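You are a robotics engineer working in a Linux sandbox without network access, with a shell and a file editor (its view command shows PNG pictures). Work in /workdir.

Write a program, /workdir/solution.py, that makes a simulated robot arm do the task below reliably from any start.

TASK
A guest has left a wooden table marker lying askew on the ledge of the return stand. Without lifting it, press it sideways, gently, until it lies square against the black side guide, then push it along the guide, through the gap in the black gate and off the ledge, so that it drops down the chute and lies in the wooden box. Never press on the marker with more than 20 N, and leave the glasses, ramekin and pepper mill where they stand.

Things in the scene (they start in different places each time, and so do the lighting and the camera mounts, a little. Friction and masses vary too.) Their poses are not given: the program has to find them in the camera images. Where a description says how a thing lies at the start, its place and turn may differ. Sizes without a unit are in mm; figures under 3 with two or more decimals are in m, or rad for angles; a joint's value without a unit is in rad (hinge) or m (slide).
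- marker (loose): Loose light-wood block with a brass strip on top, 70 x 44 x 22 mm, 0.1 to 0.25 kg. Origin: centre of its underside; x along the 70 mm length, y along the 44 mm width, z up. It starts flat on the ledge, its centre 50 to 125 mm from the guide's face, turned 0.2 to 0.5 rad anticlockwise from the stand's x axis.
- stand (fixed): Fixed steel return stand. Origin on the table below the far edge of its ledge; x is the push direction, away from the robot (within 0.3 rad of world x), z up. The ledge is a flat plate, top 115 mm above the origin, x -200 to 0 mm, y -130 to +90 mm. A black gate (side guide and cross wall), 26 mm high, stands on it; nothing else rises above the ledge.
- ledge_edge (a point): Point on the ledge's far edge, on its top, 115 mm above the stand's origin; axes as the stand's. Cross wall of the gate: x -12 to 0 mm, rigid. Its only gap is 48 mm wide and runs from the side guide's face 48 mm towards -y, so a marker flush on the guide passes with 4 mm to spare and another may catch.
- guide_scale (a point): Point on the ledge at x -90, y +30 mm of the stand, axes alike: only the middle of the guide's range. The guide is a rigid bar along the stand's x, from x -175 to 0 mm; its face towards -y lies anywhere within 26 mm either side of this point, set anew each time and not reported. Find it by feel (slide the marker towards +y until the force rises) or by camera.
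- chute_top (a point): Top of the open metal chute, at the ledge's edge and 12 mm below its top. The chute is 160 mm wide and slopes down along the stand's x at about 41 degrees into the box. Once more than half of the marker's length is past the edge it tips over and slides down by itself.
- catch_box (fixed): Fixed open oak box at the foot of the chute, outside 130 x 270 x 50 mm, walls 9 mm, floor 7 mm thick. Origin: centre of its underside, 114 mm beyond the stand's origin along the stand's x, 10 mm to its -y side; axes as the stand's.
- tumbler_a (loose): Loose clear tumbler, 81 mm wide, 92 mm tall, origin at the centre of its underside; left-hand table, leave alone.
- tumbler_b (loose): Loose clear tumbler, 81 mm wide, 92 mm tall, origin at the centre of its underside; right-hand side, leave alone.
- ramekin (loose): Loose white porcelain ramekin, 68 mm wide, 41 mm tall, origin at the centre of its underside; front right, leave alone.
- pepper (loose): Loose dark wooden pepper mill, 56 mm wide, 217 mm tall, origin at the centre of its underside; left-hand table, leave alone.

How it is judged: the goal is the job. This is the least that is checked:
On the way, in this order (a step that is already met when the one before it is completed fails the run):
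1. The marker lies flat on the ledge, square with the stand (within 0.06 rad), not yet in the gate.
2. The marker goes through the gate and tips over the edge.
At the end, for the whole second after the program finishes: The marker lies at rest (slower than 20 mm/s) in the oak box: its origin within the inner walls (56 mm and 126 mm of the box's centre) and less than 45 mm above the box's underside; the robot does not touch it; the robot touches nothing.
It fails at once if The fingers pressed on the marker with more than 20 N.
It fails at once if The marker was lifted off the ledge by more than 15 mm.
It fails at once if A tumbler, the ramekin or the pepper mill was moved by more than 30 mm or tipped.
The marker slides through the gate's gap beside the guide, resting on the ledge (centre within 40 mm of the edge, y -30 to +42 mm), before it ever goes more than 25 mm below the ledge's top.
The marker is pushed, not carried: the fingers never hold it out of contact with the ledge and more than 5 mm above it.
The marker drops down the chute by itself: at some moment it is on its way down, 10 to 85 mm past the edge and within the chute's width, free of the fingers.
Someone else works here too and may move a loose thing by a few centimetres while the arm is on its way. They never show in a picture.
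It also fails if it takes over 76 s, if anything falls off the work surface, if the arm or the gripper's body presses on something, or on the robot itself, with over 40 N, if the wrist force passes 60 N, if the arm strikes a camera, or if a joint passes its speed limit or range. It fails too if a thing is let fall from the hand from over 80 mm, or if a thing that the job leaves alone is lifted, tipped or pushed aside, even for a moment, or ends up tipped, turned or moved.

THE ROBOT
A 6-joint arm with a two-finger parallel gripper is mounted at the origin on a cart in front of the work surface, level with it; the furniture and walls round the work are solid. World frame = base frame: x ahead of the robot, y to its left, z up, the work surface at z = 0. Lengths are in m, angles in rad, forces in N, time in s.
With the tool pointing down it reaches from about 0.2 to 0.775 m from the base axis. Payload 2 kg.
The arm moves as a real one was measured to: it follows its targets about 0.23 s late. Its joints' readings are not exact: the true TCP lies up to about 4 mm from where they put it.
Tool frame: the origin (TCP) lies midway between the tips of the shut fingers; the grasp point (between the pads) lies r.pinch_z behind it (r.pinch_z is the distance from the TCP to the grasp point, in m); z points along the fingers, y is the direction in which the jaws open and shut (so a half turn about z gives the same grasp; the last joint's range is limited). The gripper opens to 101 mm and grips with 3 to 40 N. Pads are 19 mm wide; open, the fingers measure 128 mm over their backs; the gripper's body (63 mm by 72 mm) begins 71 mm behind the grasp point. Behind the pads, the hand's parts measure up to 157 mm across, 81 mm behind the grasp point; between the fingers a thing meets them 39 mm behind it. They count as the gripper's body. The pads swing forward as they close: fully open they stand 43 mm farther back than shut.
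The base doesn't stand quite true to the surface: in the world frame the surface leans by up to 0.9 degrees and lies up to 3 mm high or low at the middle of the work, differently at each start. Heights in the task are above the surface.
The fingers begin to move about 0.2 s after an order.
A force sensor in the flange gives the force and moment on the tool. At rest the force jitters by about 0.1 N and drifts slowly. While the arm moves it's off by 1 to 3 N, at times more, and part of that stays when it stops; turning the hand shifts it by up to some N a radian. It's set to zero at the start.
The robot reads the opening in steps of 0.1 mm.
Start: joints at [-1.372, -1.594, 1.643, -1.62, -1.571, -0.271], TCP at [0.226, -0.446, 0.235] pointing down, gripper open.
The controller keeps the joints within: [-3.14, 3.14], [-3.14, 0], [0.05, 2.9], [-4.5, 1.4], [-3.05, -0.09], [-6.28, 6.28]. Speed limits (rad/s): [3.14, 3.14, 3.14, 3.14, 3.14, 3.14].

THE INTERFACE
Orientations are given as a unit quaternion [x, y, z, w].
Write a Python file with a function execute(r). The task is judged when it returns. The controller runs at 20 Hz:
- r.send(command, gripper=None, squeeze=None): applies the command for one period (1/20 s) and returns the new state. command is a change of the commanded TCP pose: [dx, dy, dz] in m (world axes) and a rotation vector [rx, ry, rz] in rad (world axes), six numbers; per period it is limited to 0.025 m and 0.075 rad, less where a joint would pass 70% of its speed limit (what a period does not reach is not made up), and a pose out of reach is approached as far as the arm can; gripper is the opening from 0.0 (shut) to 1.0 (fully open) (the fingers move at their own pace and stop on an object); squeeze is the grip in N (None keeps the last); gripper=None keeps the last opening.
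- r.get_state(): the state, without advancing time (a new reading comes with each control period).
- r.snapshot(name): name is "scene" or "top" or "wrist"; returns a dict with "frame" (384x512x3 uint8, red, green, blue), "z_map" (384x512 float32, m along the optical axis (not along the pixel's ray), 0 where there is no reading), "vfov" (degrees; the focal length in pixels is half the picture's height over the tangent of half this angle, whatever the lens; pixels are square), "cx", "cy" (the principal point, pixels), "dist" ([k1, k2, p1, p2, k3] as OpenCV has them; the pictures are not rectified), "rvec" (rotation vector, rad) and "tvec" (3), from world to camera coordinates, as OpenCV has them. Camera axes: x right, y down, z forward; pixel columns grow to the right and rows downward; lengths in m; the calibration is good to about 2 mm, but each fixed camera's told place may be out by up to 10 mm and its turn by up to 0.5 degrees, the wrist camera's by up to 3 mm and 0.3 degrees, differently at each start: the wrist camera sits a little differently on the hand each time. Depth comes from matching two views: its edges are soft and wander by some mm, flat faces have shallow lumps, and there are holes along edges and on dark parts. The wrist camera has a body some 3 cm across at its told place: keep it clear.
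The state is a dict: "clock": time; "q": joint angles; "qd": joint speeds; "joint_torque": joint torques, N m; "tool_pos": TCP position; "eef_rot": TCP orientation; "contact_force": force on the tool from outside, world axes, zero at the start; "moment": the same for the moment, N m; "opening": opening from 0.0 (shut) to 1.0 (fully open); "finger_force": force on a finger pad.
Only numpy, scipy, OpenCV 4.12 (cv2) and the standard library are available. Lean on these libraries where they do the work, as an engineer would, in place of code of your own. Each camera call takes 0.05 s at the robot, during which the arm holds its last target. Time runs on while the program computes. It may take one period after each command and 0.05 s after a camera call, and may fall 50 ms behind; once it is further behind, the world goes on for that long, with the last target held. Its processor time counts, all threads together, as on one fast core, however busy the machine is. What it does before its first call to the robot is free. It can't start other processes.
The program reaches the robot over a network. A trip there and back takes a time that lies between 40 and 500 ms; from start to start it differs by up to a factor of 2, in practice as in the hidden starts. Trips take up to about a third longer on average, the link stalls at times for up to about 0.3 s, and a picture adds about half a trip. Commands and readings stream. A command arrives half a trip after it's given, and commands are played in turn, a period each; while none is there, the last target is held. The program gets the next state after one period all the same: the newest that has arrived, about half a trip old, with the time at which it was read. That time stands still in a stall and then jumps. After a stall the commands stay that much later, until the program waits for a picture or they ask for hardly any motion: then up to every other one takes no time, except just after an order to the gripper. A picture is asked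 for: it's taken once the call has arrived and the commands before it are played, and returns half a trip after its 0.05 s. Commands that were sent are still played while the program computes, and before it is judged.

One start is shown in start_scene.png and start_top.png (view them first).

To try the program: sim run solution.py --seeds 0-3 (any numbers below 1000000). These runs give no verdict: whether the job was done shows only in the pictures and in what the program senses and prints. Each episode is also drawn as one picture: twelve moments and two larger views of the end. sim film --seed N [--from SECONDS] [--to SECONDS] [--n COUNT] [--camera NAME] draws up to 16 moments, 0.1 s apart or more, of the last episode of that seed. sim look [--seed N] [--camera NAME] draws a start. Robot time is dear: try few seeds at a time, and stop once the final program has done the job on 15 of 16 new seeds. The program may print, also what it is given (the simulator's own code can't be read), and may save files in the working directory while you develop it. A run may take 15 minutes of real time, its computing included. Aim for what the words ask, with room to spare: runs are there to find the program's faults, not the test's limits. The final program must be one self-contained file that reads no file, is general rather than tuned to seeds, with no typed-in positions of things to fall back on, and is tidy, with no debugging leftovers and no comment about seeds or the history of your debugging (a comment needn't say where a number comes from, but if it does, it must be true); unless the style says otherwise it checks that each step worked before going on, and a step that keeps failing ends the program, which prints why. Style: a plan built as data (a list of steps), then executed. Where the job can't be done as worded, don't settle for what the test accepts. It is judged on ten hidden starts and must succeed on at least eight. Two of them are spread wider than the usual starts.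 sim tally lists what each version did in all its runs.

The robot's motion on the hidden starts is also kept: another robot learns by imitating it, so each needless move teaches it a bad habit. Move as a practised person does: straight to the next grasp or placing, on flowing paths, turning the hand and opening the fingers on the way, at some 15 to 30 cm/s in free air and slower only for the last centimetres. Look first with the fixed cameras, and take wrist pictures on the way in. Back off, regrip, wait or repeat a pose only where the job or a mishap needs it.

View /workdir/start_scene.png

View /workdir/start_top.png

```bash
cd /workdir; ls -la; sim --help; sim run --help; sim look --help; python3 -V; nproc
```

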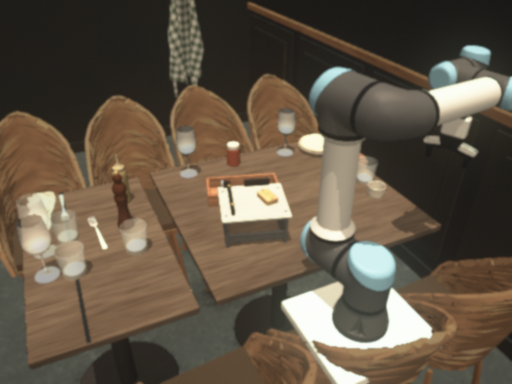

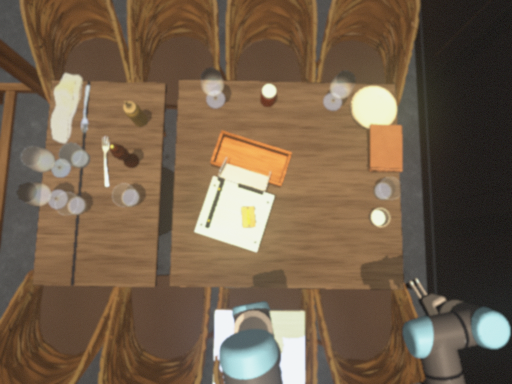

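```text
total 512
drwxr-xr-x  3 agent agent   4096 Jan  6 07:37 .
drwxr-xr-x 23 root  root    4096 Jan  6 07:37 ..
drwxr-xr-x  2 agent agent   4096 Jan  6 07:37 pics
-rw-r--r--  1 agent agent 225046 Jan  1  1970 start_scene.png
-rw-r--r--  1 agent agent 285305 Jan  1  1970 start_top.png
usage: sim [-h] {run,look,film,tally} ...

positional arguments:
  {run,look,film,tally}

options:
  -h, --help            show this help message and exit
usage: sim run [-h] [--seeds SEEDS] [--film] program

positional arguments:
  program

options:
  -h, --help     show this help message and exit
  --seeds SEEDS
  --film
usage: sim look [-h] [--seed SEED] [--camera CAMERA]

options:
  -h, --help       show this help message and exit
  --seed SEED
  --camera CAMERA
Python 3.13.15
4
```

```bash
cd /workdir; mkdir -p dev; cat > dev/grab.py <<'E'
import pickle, numpy as np, time, os
def execute(r):
    s=r.get_state(); print(s, r.pinch_z, [a for a in dir(r) if not a.startswith('_')])
    d={n:r.snapshot(n) for n in ('top','scene','wrist')}
    d['s']=r.get_state()
    print(d['s']['clock'])
    for n in ('top','scene','wrist'): print(n,{k:v for k,v in d[n].items() if k not in('frame','z_map')})
    i=0
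    while os.path.exists(f'dev/g{i}.pkl'): i+=1
    pickle.dump(d,open(f'dev/g{i}.pkl','wb'))
E
sim run dev/grab.py --seeds 0-3; ls dev pics
```

```text
seed 0: ran (1.91 s)
  peaks (forces smoothed over 0.04 s; joint_speed as a share of its limit): {'wrist_N': 0.03, 'joint_speed': 0.0}
  printed:
    {'clock': 0.0, 'q': array([-1.372308, -1.5939  ,  1.6434  , -1.6203  , -1.5708  , -0.271308]), 'qd': array([ 1.28851076e-03, -7.47342808e-04, -1.83712013e-03, -1.04340140e-03,
           -1.83100335e-03, -2.03951047e-06]), 'joint_torque': array([-1.16819352e-01, -2.07883805e+01, -2.25190716e+01, -2.45762246e+00,
           -1.11012341e-02,  1.90620445e-02]), 'tool_pos': array([ 0.22635363, -0.44582213,  0.23499387]), 'eef_rot': array([ 8.52263072e-01, -5.23113426e-01, -9.45481315e-08,  2.59562681e-06]), 'contact_force': array([0., 0., 0.]), 'moment': array([-5.97932999e-05, -8.41310832e-04,  5.08917672e-04]), 'finger_force': 0.0, 'opening': 1.0003174603174603} 0.015 ['Unreachable', 'get_state', 'pinch_z', 'send', 'snapshot']
    0.5583
    top {'vfov': 53.45277442388609, 'cx': 252.20288712387475, 'cy': 186.6591977518189, 'dist': array([-0.01806201,  0.        ,  0.        ,  0.        ,  0.        ]), 'rvec': array([ 2.14287628, -2.14435107,  0.14771648]), 'tvec': array([0.05344688, 0.57956603, 1.3293161 ])}
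    scene {'vfov': 46.71440972331857, 'cx': 259.1773611935531, 'cy': 190.55052109251625, 'dist': array([-0.02118479,  0.        ,  0.        ,  0.        ,  0.        ]), 'rvec': array([ 1.21346553, -2.05060908,  1.08456837]), 'tvec': array([0.26704378, 0.32030686, 1.20469566])}
    wrist {'vfov': 60.32197740364443, 'cx': 256.2299725191672, 'cy': 194.05931625426786, 'dist': array([-0.02324648,  0.        ,  0.        ,  0.        ,  0.        ]), 'rvec': array([-0.69998323,  2.9256071 ,  0.54566776]), 'tvec': array([0.02580274, 0.3936381 , 0.58999558])}
seed 1: ran (1.87 s)
  peaks (forces smoothed over 0.04 s; joint_speed as a share of its limit): {'wrist_N': 0.03, 'joint_speed': 0.0}
  printed:
    {'clock': 0.0, 'q': array([-1.372296, -1.5939  ,  1.6434  , -1.6203  , -1.5708  , -0.271296]), 'qd': array([-0.00050659,  0.00075019, -0.00173823, -0.0002025 ,  0.00211678,
            0.00138968]), 'joint_torque': array([  0.29158767, -21.12650438, -22.47634296,  -2.43899322,
             0.06511902,   0.04436734]), 'tool_pos': array([ 0.22635898, -0.44581942,  0.23499387]), 'eef_rot': array([ 8.52263072e-01, -5.23113426e-01, -9.45169840e-08,  2.59562794e-06]), 'contact_force': array([0., 0., 0.]), 'moment': array([0.00975127, 0.00650047, 0.00367439]), 'finger_force': 0.0, 'opening': 1.0003174603174603} 0.015 ['Unreachable', 'get_state', 'pinch_z', 'send', 'snapshot']
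    0.525
    top {'vfov': 53.45277442388609, 'cx': 252.20288712387475, 'cy': 186.6591977518189, 'dist': array([-0.01806201,  0.        ,  0.        ,  0.        ,  0.        ]), 'rvec': array([ 2.14726687, -2.18814833,  0.12105156]), 'tvec': array([0.05143177, 0.54073798, 1.34038199])}
    scene {'vfov': 46.71440972331857, 'cx': 259.1773611935531, 'cy': 190.55052109251625, 'dist': array([-0.02118479,  0.        ,  0.        ,  0.        ,  0.        ]), 'rvec': array([ 1.27022117, -2.02420887,  1.09585325]), 'tvec': array([0.30327649, 0.34339015, 1.19294284])}
    wrist {'vfov': 60.32197740364443, 'cx': 256.2299725191672, 'cy': 194.05931625426786, 'dist': array([-0.02324648,  0.        ,  0.        ,  0.        ,  0.        ]), 'rvec': array([-0.69998355,  2.92560698,  0.54566758]), 'tvec': array([0.02580255, 0.39363789, 0.58999665])}
seed 2: ran (1.81 s)
  peaks (forces smoothed over 0.04 s; joint_speed as a share of its limit): {'wrist_N': 0.02, 'joint_speed': 0.0}
  printed:
    {'clock': 0.0, 'q': array([-1.372296, -1.5939  ,  1.6434  , -1.6203  , -1.5708  , -0.271296]), 'qd': array([-0.00119024, -0.00097424,  0.00056652,  0.00140335,  0.00077849,
           -0.00118948]), 'joint_torque': array([-2.09177885e-01, -2.08316501e+01, -2.25242068e+01, -2.46090921e+00,
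           -1.23846196e-02, -3.43292293e-02]), 'tool_pos': array([ 0.22635898, -0.44581942,  0.23499387]), 'eef_rot': array([ 8.52263072e-01, -5.23113426e-01, -9.45169840e-08,  2.59562794e-06]), 'contact_force': array([0., 0., 0.]), 'moment': array([-0.00014969,  0.00141665,  0.00106828]), 'finger_force': 0.0, 'opening': 1.0003174603174603} 0.015 ['Unreachable', 'get_state', 'pinch_z', 'send', 'snapshot']
    0.475
    top {'vfov': 53.45277442388609, 'cx': 252.20288712387475, 'cy': 186.6591977518189, 'dist': array([-0.01806201,  0.        ,  0.        ,  0.        ,  0.        ]), 'rvec': array([ 2.10516555, -2.17173207,  0.13766861]), 'tvec': array([0.05952253, 0.56308437, 1.35289533])}
    scene {'vfov': 46.71440972331857, 'cx': 259.1773611935531, 'cy': 190.55052109251625, 'dist': array([-0.02118479,  0.        ,  0.        ,  0.        ,  0.        ]), 'rvec': array([ 1.25399843, -2.02682027,  1.09107132]), 'tvec': array([0.26820079, 0.32593942, 1.20724429])}
    wrist {'vfov': 60.32197740364443, 'cx': 256.2299725191672, 'cy': 194.05931625426786, 'dist': array([-0.02324648,  0.        ,  0.        ,  0.        ,  0.        ]), 'rvec': array([-0.69998339,  2.92560709,  0.54566765]), 'tvec': array([0.0258002 , 0.39363566, 0.58999869])}
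seed 3: ran (1.9 s)
  peaks (forces smoothed over 0.04 s; joint_speed as a share of its limit): {'wrist_N': 0.05, 'joint_speed': 0.0}
  printed:
    {'clock': 0.0, 'q': array([-1.372296, -1.5939  ,  1.6434  , -1.6203  , -1.5708  , -0.271296]), 'qd': array([-9.45664139e-04,  9.70073843e-04, -8.56619298e-05,  1.27308212e-03,
           -8.47029257e-04, -1.08850280e-03]), 'joint_torque': array([-3.43955270e-01, -2.12515706e+01, -2.25104220e+01, -2.39278843e+00,
           -8.47839125e-03, -6.79156201e-03]), 'tool_pos': array([ 0.22635898, -0.44581942,  0.23499387]), 'eef_rot': array([ 8.52263072e-01, -5.23113426e-01, -9.45169840e-08,  2.59562794e-06]), 'contact_force': array([0., 0., 0.]), 'moment': array([-0.00767663,  0.00120237,  0.00585209]), 'finger_force': 0.0, 'opening': 1.0003174603174603} 0.015 ['Unreachable', 'get_state', 'pinch_z', 'send', 'snapshot']
    0.55
    top {'vfov': 53.45277442388609, 'cx': 252.20288712387475, 'cy': 186.6591977518189, 'dist': array([-0.01806201,  0.        ,  0.        ,  0.        ,  0.        ]), 'rvec': array([ 2.13139356, -2.15855733,  0.14681523]), 'tvec': array([0.04453652, 0.55656498, 1.34526295])}
    scene {'vfov': 46.71440972331857, 'cx': 259.1773611935531, 'cy': 190.55052109251625, 'dist': array([-0.02118479,  0.        ,  0.        ,  0.        ,  0.        ]), 'rvec': array([ 1.2818092 , -1.99230816,  1.11998001]), 'tvec': array([0.28023852, 0.34303572, 1.19755031])}
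    wrist {'vfov': 60.32197740364443, 'cx': 256.2299725191672, 'cy': 194.05931625426786, 'dist': array([-0.02324648,  0.        ,  0.        ,  0.        ,  0.        ]), 'rvec': array([-0.69998333,  2.92560698,  0.54566752]), 'tvec': array([0.02580173, 0.39363745, 0.58999598])}
4 run
dev:
g0.pkl
g1.pkl
g2.pkl
g3.pkl
grab.py

pics:
```

```bash
cd /workdir; cat > dev/v.py <<'E'
import pickle, numpy as np, cv2
from scipy.spatial.transform import Rotation as R
def cloud(s):
    h,w=s['z_map'].shape; f=h/2/np.tan(np.radians(s['vfov'])/2)
    K=np.array([[f,0,s['cx']],[0,f,s['cy']],[0,0,1]])
    u,v=np.meshgrid(np.arange(w),np.arange(h))
    n=cv2.undistortPoints(np.stack([u,v],-1).reshape(-1,1,2).astype(float),K,s['dist']).reshape(h,w,2)
    P=np.dstack([n,np.ones((h,w))])*s['z_map'][...,None]
    return (P-s['tvec'])@R.from_rotvec(s['rvec']).as_matrix()
if __name__=='__main__':
  rows=[[],[],[]]
  for i in range(4):
    d=pickle.load(open(f'dev/g{i}.pkl','rb'))
    s=d['top'];P=cloud(s)
    z=np.clip((P[...,2]+.02)/.18,0,1); c=cv2.applyColorMap((z*255).astype(np.uint8),cv2.COLORMAP_TURBO); c[s['z_map']==0]=0
    rows[0].append(cv2.resize(s['frame'][120:280,170:330,::-1],None,fx=3,fy=3,interpolation=cv2.INTER_NEAREST))
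    rows[1].append(cv2.resize(c[120:280,170:330],None,fx=3,fy=3,interpolation=cv2.INTER_NEAREST))
    rows[2].append(cv2.resize(d['scene']['frame'][120:280,170:330,::-1],None,fx=3,fy=3,interpolation=cv2.INTER_NEAREST))
  cv2.imwrite('dev/a.png',np.vstack([np.hstack(r) for r in rows]))
  cv2.imwrite('dev/w.png',d['wrist']['frame'][...,::-1])
  s=d['wrist'];Rc=R.from_rotvec(s['rvec']).as_matrix();C=-Rc.T@s['tvec'];Rt=R.from_quat(d['s']['eef_rot']).as_matrix()
  print(Rt, Rt.T@(C-d['s']['tool_pos']),Rt.T@Rc.T,sep='\n')
  for n in('top','scene'):
    s=d[n];Rc=R.from_rotvec(s['rvec']).as_matrix();print(-Rc.T@s['tvec'])
E
python3 dev/v.py
```

View /workdir/dev/a.png

View /workdir/dev/w.png

```text
[[ 4.52704687e-01 -8.91660511e-01 -2.87672232e-06]
 [-8.91660511e-01 -4.52704687e-01 -4.32542948e-06]
 [ 2.55450898e-06  4.52320189e-06 -1.00000000e+00]]
[ 0.07977555 -0.02521935 -0.17359321]
[[-2.88846057e-04 -9.32848204e-01 -3.60269545e-01]
 [ 9.99999464e-01  8.86990152e-05 -1.03141835e-03]
 [ 9.94112308e-04 -3.60269650e-01  9.32847678e-01]]
[0.38267028 0.04420086 1.39908699]
[-0.62863336  0.59717355  0.93456104]
```

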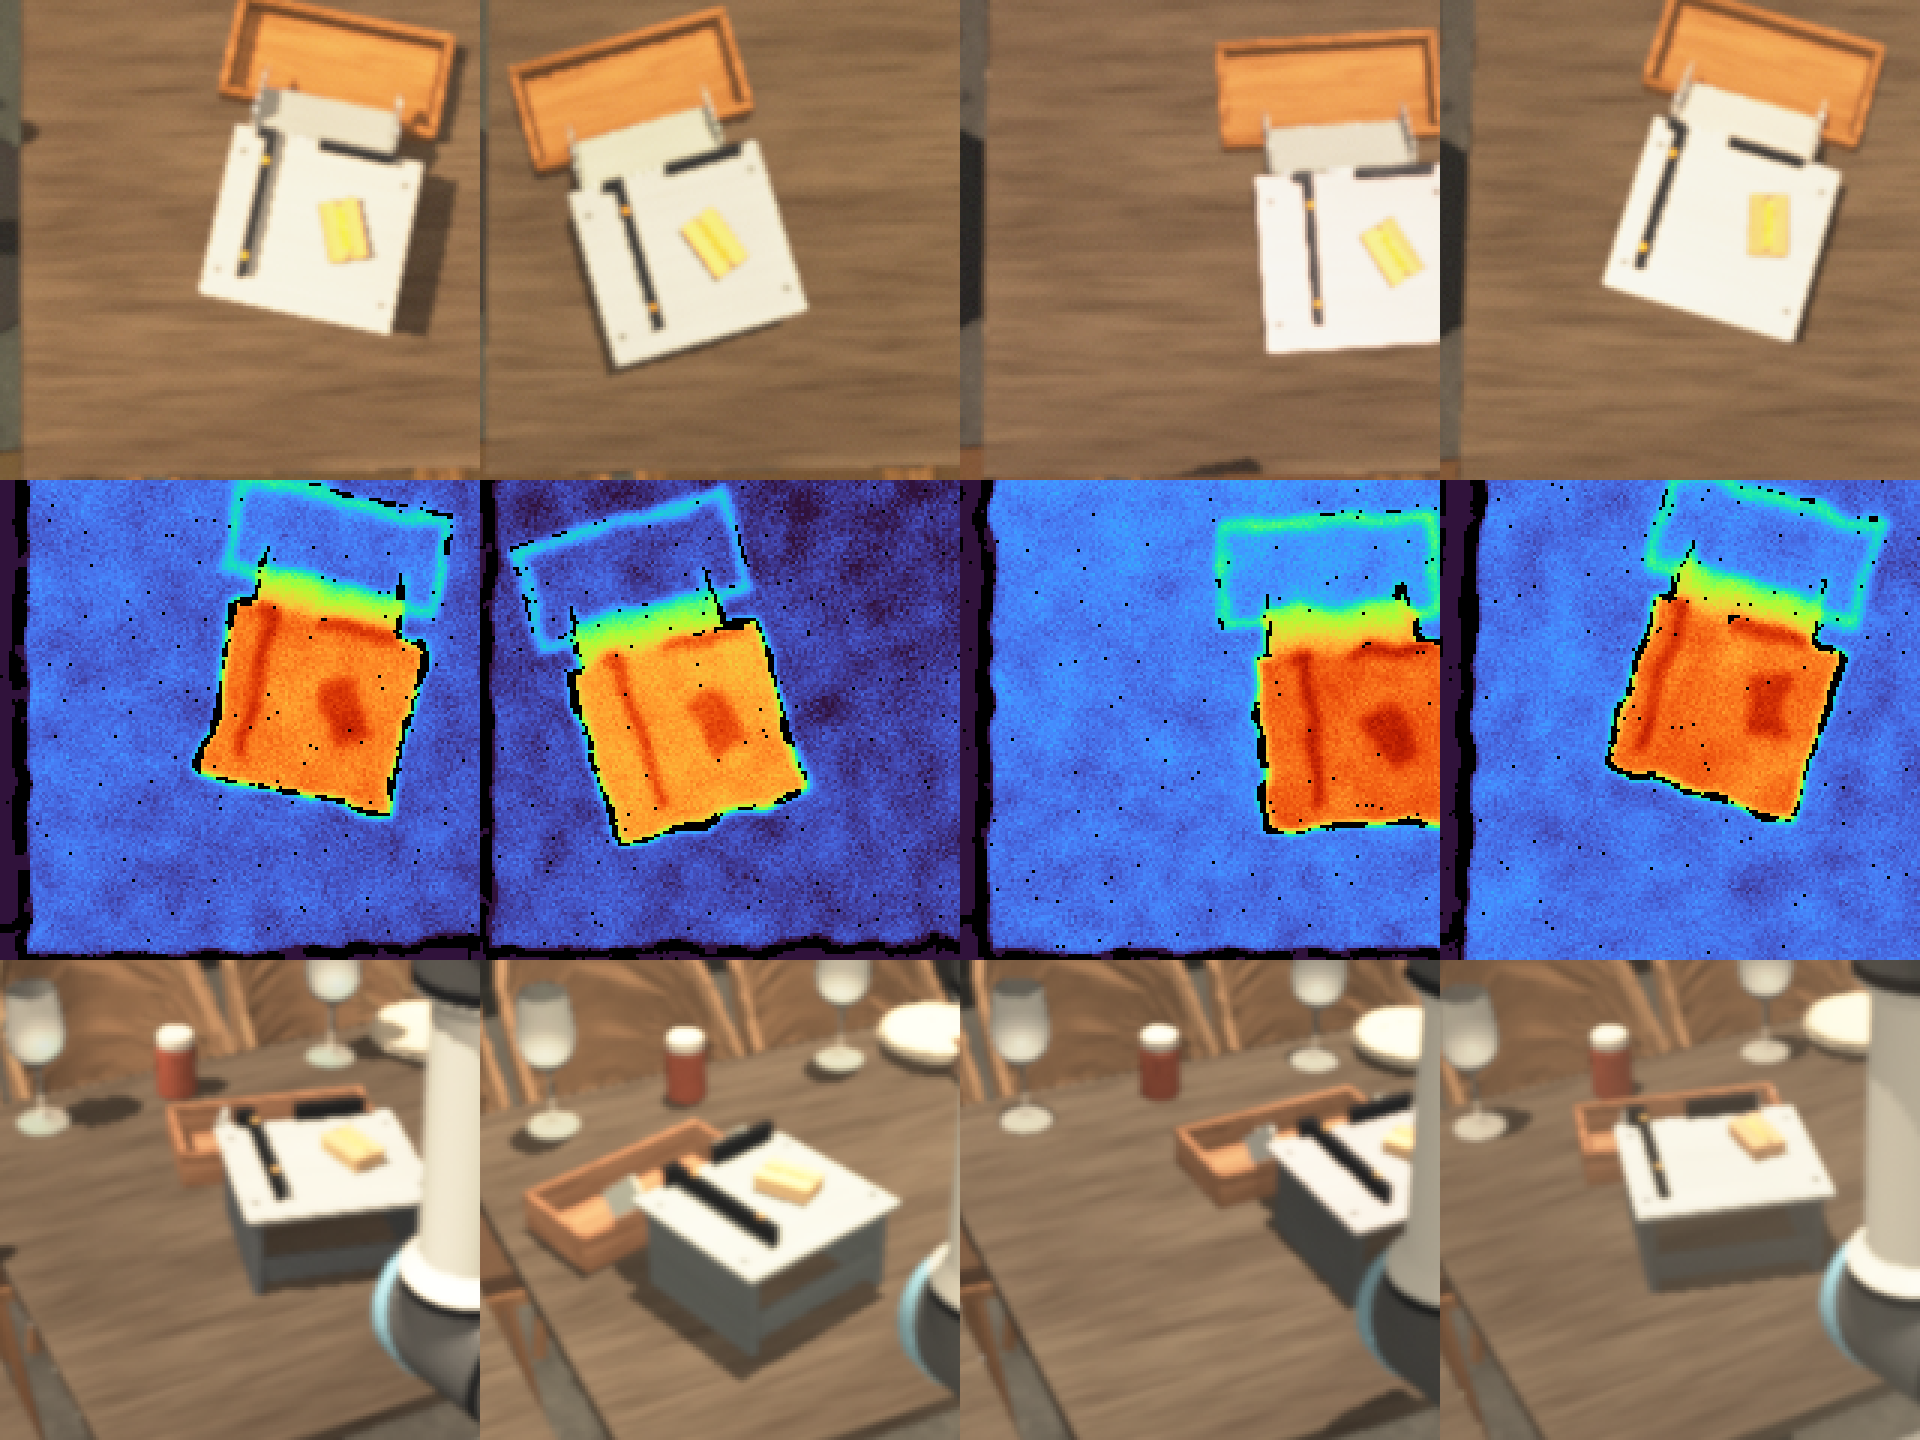

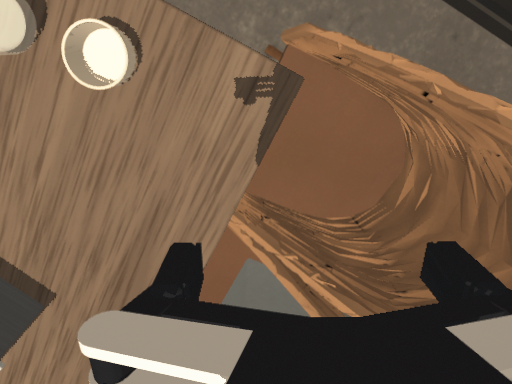

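```bash
cd /workdir; cat > dev/ex.py <<'E'
import pickle, numpy as np, cv2, os
from scipy.spatial.transform import Rotation as R
def cloud(s):
    h,w=s['z_map'].shape; f=h/2/np.tan(np.radians(s['vfov'])/2)
    K=np.array([[f,0,s['cx']],[0,f,s['cy']],[0,0,1]])
    u,v=np.meshgrid(np.arange(w),np.arange(h))
    n=cv2.undistortPoints(np.stack([u,v],-1).reshape(-1,1,2).astype(float),K,s['dist']).reshape(h,w,2)
    P=np.dstack([n,np.ones((h,w))])*s['z_map'][...,None]
    return (P-s['tvec'])@R.from_rotvec(s['rvec']).as_matrix()
def execute(r):
    out={'log':[]}
    s=r.snapshot('top'); out['top']=s; P=cloud(s)
    m=(abs(P[...,2]-.12)<.03)&(s['frame'].min(2)>170)&(P[...,0]>.2)&(P[...,0]<.8)&(abs(P[...,1])<.35)
    n,l,st,_=cv2.connectedComponentsWithStats(m.astype(np.uint8)); m=l==1+st[1:,4].argmax()
    m&=abs(P[...,2]-np.median(P[m][:,2]))<.007
    c,sz,a=cv2.minAreaRect(P[m][:,:2].astype(np.float32)); yaw=np.radians((a+45)%90-45); print(c,sz,yaw)
    st=r.get_state(); cur=[st['tool_pos'].copy(),R.from_quat(st['eef_rot'])]
    def go(p,y,T,g=0):
        Rt=R.from_euler('z',y)*R.from_euler('x',np.pi); d=np.r_[p-cur[0],(Rt*cur[1].inv()).as_rotvec()]
        t=np.linspace(0,1,int(T*20)+1); u=np.diff(3*t*t-2*t**3)
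        for k in u: 
            s=r.send(d*k,gripper=g); out['log'].append(s)
        cur[:]=[p,Rt]
    def W(x,y,z): return np.r_[np.array(c)+R.from_euler('z',yaw).apply([x,y,0])[:2],z]
    go(W(0,-.08,.22),yaw,2.5); out['m']=r.snapshot('wrist'); out['ms']=r.get_state()
    go(cur[0],yaw,1); out['a']=r.snapshot('wrist'); out['as']=r.get_state(); out['scene']=r.snapshot('scene')
    go(W(0,-.08,.165),yaw,1);go(cur[0],yaw,1); out['b']=r.snapshot('wrist'); out['bs']=r.get_state()
    go(W(0,-.08,.165),yaw-np.pi/2,2,.25);go(cur[0],yaw-np.pi/2,1,.25); out['c']=r.snapshot('wrist'); out['cs']=r.get_state()
    i=0
    while os.path.exists(f'dev/e{i}.pkl'): i+=1
    pickle.dump(out,open(f'dev/e{i}.pkl','wb'))
E
sim run dev/ex.py --seeds 1-2; ls pics; python3 -c "
import pickle,cv2,numpy as np
from dev.v import cloud
d=pickle.load(open('dev/e0.pkl','rb'))
a=[];b=[]
for k in 'mabc':
    s=d[k];P=cloud(s)
    z=np.clip((P[...,2]-.09)/.08,0,1); c=cv2.applyColorMap((z*255).astype(np.uint8),cv2.COLORMAP_TURBO); c[s['z_map']==0]=0
    a.append(s['frame'][...,::-1]);b.append(c)
cv2.imwrite('dev/a.png',np.vstack([np.hstack(a),np.hstack(b)]))
"
```

View /workdir/dev/a.png

```text
seed 1: ran (11.02 s)
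  peaks (forces smoothed over 0.04 s; joint_speed as a share of its limit): {'wrist_N': 0.49, 'joint_speed': 0.37}
  printed:
    (0.48540014028549194, 0.09026077389717102) (0.21165217459201813, 0.2087288349866867) 0.2584421569947251
seed 2: ran (10.85 s)
  peaks (forces smoothed over 0.04 s; joint_speed as a share of its limit): {'wrist_N': 0.4, 'joint_speed': 0.36}
  printed:
    (0.5291146039962769, -0.03277084231376648) (0.21802371740341187, 0.2102830559015274) -0.25078282247587314
seed 1 drawn, picture: /workdir/pics/film_6_1.png
seed 2 drawn, picture: /workdir/pics/film_6_2.png
2 run
film_6_1.png
film_6_2.png
```

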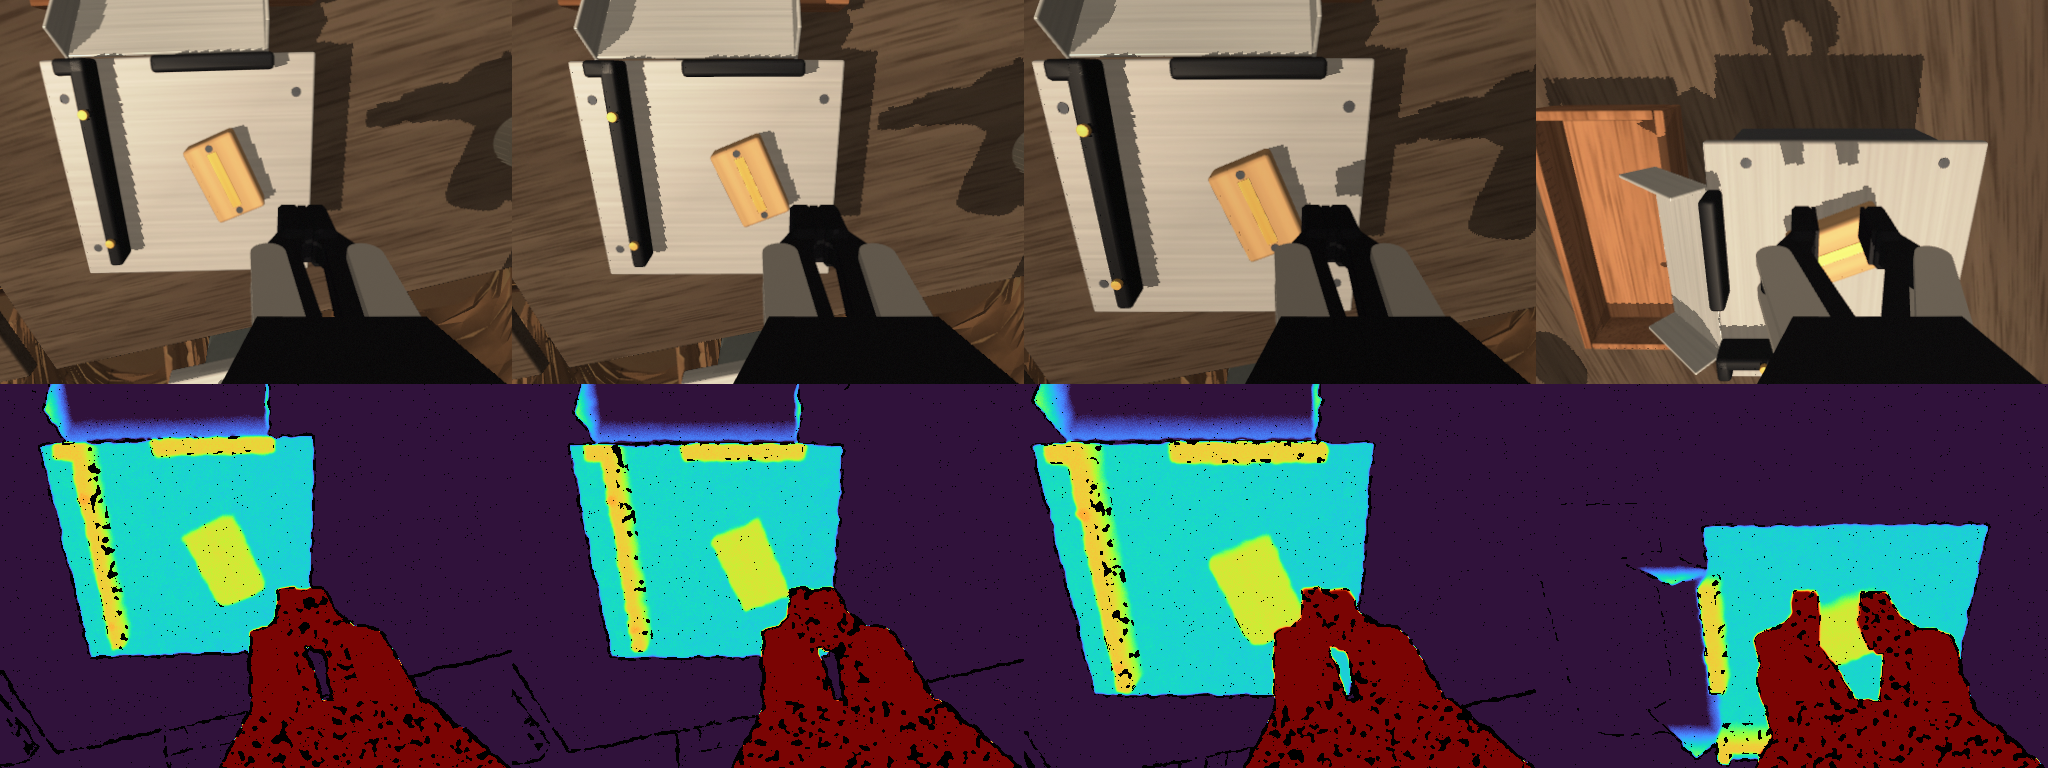

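```bash
cd /workdir; cat > dev/f.py <<'E'
import pickle,cv2,numpy as np
from v import cloud,R
ims=[]
for e in (0,1):
  d=pickle.load(open(f'dev/e{e}.pkl','rb'))
  s=d['b'];st=d['bs'];P=cloud(s);Rt=R.from_quat(st['eef_rot']).as_matrix()
  T=(P-st['tool_pos'])@Rt*1000; m=(s['z_map']>0)&(T[...,2]<10)
  print(st['opening'],st['finger_force'],st['contact_force'])
  for z in range(4,-70,-4):
    k=m&(abs(T[...,2]-z)<2)
    if k.sum()>5: print(z,k.sum(),np.percentile(T[k][:,1],[1,99]).round(1),np.percentile(T[k][:,0],[5,50,95]).round(1))
  ims.append(cv2.resize(np.clip(s['frame'][190:300,240:370,::-1]*4.,0,255).astype(np.uint8),None,fx=6,fy=6,interpolation=cv2.INTER_NEAREST))
  for k in 'mabc':
    s=d[k];P=cloud(s);m=(abs(P[...,2]-.115)<.008)&(s['z_map']>0);Q=P[m]
    for i in range(3):
      A=np.c_[Q[:,:2]-[.5,.03],np.ones(len(Q))];c=np.linalg.lstsq(A,Q[:,2],rcond=None)[0];res=Q[:,2]-A@c;Q=Q[abs(res)<2.5*res.std()]
    Rc=R.from_rotvec(s['rvec']).as_matrix()
    print(k,c.round(4),res.std(),(-Rc.T@s['tvec']).round(4),d[k+'s']['tool_pos'].round(4),d[k+'s']['clock'])
  for s in d['log'][::6]: print(round(s['clock'],2),s['tool_pos'].round(4),s['contact_force'].round(2),round(s['opening'],2))
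cv2.imwrite('dev/a.png',np.hstack(ims))
E
python3 dev/f.py
```

View /workdir/dev/a.png

View /workdir/pics/film_6_2.png

```text
-0.0 0.0 [-0.12462492  0.82431668  0.58330128]
4 34 [-29.4 111.2] [-38.6   3.4   4.6]
0 34 [-27.8  41.2] [-33.2   3.4   6.2]
-4 70 [-24.   54.7] [-30.9   5.6   7.3]
-8 106 [-19.6  42.7] [-28.3   6.7   7.5]
-12 124 [-26.4  16.6] [-15.6   6.9   7.6]
-16 171 [-28.9  50.2] [-22.3   6.9   7.5]
-20 183 [-28.3  45.3] [-18.3   6.7   7.7]
-24 223 [-28.2  47.4] [-17.9   6.7   7.7]
-28 316 [-24.2  29.7] [-12.2   6.1   7.5]
-32 642 [-20.9  28.8] [-10.    3.6   6.9]
-36 440 [-17.7  34.2] [-8.7  2.9  5.4]
-40 302 [-27.9  32.1] [-9.6  3.1  4.2]
-44 269 [-27.8  36. ] [-9.   3.4  5.8]
-48 409 [-27.7  33.9] [-7.2  3.6  7.7]
-52 545 [-27.   29.4] [-3.3  6.9  7.9]
-56 567 [-26.9  30.5] [-3.4  6.7  7.8]
-60 632 [-27.1  28.6] [-3.8  7.1  8.1]
-64 684 [-27.1  38. ] [-0.4  7.1  8. ]
-68 732 [-26.9  30.2] [1.4 7.1 8. ]
m [0.0041 0.0067 0.1144] 0.0007551224969221368 [ 0.5849 -0.1176  0.3941] [ 0.5051 -0.1154  0.2203] 2.8083
a [0.0045 0.0067 0.1144] 0.0007552242253620587 [ 0.5928 -0.1056  0.3936] [ 0.5093 -0.1103  0.22  ] 3.9833
b [0.0048 0.0072 0.1144] 0.0006977114884688196 [ 0.5928 -0.1056  0.3386] [ 0.5093 -0.1103  0.165 ] 6.3417
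c [0.0043 0.0091 0.1147] 0.0007007794232363945 [ 0.5139 -0.1938  0.3386] [ 0.5093 -0.1103  0.165 ] 9.5167
0.17 [ 0.2264 -0.4458  0.235 ] [-0.02 -0.24  0.14] 1.0
0.48 [ 0.2278 -0.4441  0.2349] [-0.05 -0.08 -0.15] 0.96
0.78 [ 0.2429 -0.4264  0.2341] [-0.83 -1.36  0.65] 0.6
1.08 [ 0.2749 -0.3892  0.2325] [ 0.22 -1.59 -0.41] 0.16
1.38 [ 0.3186 -0.338   0.2302] [-0.04 -1.09 -2.1 ] -0.0
1.68 [ 0.368  -0.2798  0.2276] [ 0.11 -0.36 -1.11] -0.0
1.98 [ 0.416  -0.2229  0.2251] [-1.4   1.51 -1.58] -0.0
2.27 [ 0.4596 -0.1706  0.2228] [1.13 0.14 0.05] -0.0
2.58 [ 0.4917 -0.1318  0.221 ] [0.03 1.11 1.4 ] -0.0
3.07 [ 0.5088 -0.1109  0.22  ] [-0.03  0.63 -0.19] -0.0
3.37 [ 0.5092 -0.1103  0.22  ] [0.16 0.59 0.05] -0.0
3.66 [ 0.5093 -0.1103  0.22  ] [ 0.11  0.49 -0.08] -0.0
4.3 [ 0.5093 -0.1103  0.22  ] [0.21 0.09 0.06] -0.0
4.61 [ 0.5093 -0.1103  0.2148] [0.29 0.05 1.17] -0.0
4.91 [ 0.5094 -0.1103  0.196 ] [-0.05  0.37 -0.22] -0.0
5.2 [ 0.5093 -0.1103  0.1754] [ 0.18  1.02 -0.82] -0.0
5.5 [ 0.5092 -0.1103  0.1661] [-0.59  0.79  0.14] -0.0
5.8 [ 0.5093 -0.1103  0.1651] [0.04 0.73 0.56] -0.0
6.1 [ 0.5093 -0.1103  0.165 ] [0.04 0.97 0.61] -0.0
6.59 [ 0.5093 -0.1103  0.165 ] [-0.1   0.94  0.58] -0.0
6.89 [ 0.5093 -0.1103  0.165 ] [0.69 0.73 1.28] 0.25
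7.18 [ 0.5093 -0.1103  0.165 ] [0.25 0.41 0.68] 0.25
7.49 [ 0.5093 -0.1103  0.165 ] [0.65 0.2  0.52] 0.25
7.79 [ 0.5093 -0.1103  0.165 ] [-0.77  0.34  0.22] 0.25
8.08 [ 0.5093 -0.1103  0.165 ] [-0.73  0.08  1.23] 0.25
8.38 [ 0.5093 -0.1103  0.165 ] [-0.94 -0.57  0.04] 0.25
8.68 [ 0.5093 -0.1103  0.165 ] [-0.37 -0.78  0.32] 0.25
8.98 [ 0.5093 -0.1103  0.165 ] [-0.44 -0.97  0.26] 0.25
9.28 [ 0.5093 -0.1103  0.165 ] [-0.34 -1.11  0.12] 0.25
-0.0 0.0 [1.10278812 4.42038027 0.64042169]
4 30 [-33.3 128.4] [-55.5  -6.    4.4]
0 36 [-39.6  15.5] [-40.    5.2   6.7]
-4 63 [-27.8  15. ] [-31.8   6.7   7.8]
-8 127 [-32.4  42. ] [-18.2   7.8   8.5]
-12 169 [-32.1  30.4] [-27.5   7.9   8.6]
-16 184 [-16.5  23.3] [-0.3  7.8  8.6]
-20 184 [-31.5  16.1] [-16.    7.7   8.6]
-24 203 [-31.7  38.4] [-8.1  7.7  8.7]
-28 246 [-27.5  43.5] [-12.3   7.8   8.8]
-32 553 [-27.7  15.4] [-8.9  5.7  8.6]
-36 508 [-28.1  33.8] [-7.1  4.8  7.7]
-40 255 [-30.3  30.1] [-5.2  4.5  5.7]
-44 270 [-30.6  31.6] [-5.1  4.7  7.3]
-48 381 [-30.5  32.3] [-10.6   4.7   8.9]
-52 560 [-29.8  27. ] [-3.5  7.7  9.2]
-56 610 [-29.8  26.8] [0.9 7.8 9.1]
-60 581 [-29.2  27.8] [-0.7  7.9  8.9]
-64 643 [-29.4  34.3] [-1.4  8.2  9.1]
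-68 765 [-29.3  26.8] [-0.1  8.3  9.3]
m [-0.0124 -0.0006  0.1175] 0.0007450265836791995 [0.5704 0.0413 0.3941] [0.502  0.0063 0.2202] 2.8667
a [-0.013  -0.0004  0.1175] 0.0007537970321650227 [0.5765 0.0577 0.3936] [0.5058 0.0129 0.22  ] 4.075
b [-1.170e-02 -1.000e-04  1.174e-01] 0.0006860302701359234 [0.5765 0.0577 0.3386] [0.5058 0.0129 0.165 ] 6.475
c [-0.007   0.0005  0.1174] 0.0006808135512732128 [ 0.5506 -0.0578  0.3386] [0.5058 0.0129 0.165 ] 9.6667
0.2 [ 0.2264 -0.4458  0.235 ] [-0.11 -0.1  -0.23] 1.0
0.49 [ 0.2275 -0.444   0.2349] [-0.3  -0.21  0.35] 0.97
0.8 [ 0.2417 -0.421   0.2342] [-0.43 -1.02  0.15] 0.62
1.09 [ 0.2715 -0.3733  0.2327] [-1.44  1.    0.2 ] 0.19
1.4 [ 0.3156 -0.3025  0.2304] [ 2.01  1.56 -0.7 ] -0.0
1.7 [ 0.3634 -0.2245  0.2278] [-0.39  0.75 -0.78] -0.0
2.0 [ 0.4106 -0.1471  0.2253] [ 1.33  2.98 -0.96] -0.0
2.29 [ 0.453  -0.0769  0.2231] [3.29 4.21 1.38] -0.0
2.59 [ 0.486  -0.0213  0.2213] [ 1.52  5.5  -0.06] -0.0
3.12 [0.5054 0.0121 0.22  ] [0.91 4.07 0.32] -0.0
3.42 [0.5058 0.0129 0.22  ] [1.07 4.43 0.08] -0.0
3.73 [0.5058 0.0129 0.22  ] [1.14 4.23 0.03] -0.0
4.42 [0.5058 0.0129 0.22  ] [1.17 4.16 0.27] -0.0
4.71 [0.5059 0.0129 0.2161] [1.57 3.28 0.15] -0.0
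5.02 [0.506  0.0129 0.1977] [0.88 3.71 1.14] -0.0
5.31 [0.5059 0.0129 0.1764] [0.6  4.37 0.25] -0.0
5.62 [0.5058 0.0129 0.1662] [0.85 4.61 0.2 ] -0.0
5.92 [0.5058 0.0129 0.1651] [0.86 3.99 0.26] -0.0
6.21 [0.5058 0.0129 0.165 ] [0.97 4.28 0.55] -0.0
6.72 [0.5058 0.0129 0.165 ] [0.84 3.93 0.8 ] -0.0
7.03 [0.5058 0.0129 0.165 ] [1.02 4.02 0.58] 0.25
7.32 [0.5058 0.0129 0.165 ] [0.86 2.53 0.54] 0.25
7.62 [0.5058 0.0129 0.165 ] [ 0.59  2.2  -0.61] 0.25
7.92 [0.5058 0.0129 0.165 ] [-0.08  0.57  1.  ] 0.25
8.22 [0.5058 0.0129 0.165 ] [ 0.6   1.34 -0.99] 0.25
8.53 [0.5058 0.0129 0.165 ] [-0.58  0.04 -0.08] 0.25
8.82 [0.5058 0.0129 0.165 ] [-0.63 -0.52  0.52] 0.25
9.11 [0.5058 0.0129 0.165 ] [-0.48 -0.46  0.31] 0.25
9.43 [0.5058 0.0129 0.165 ] [-0.78 -0.02  0.29] 0.25
```

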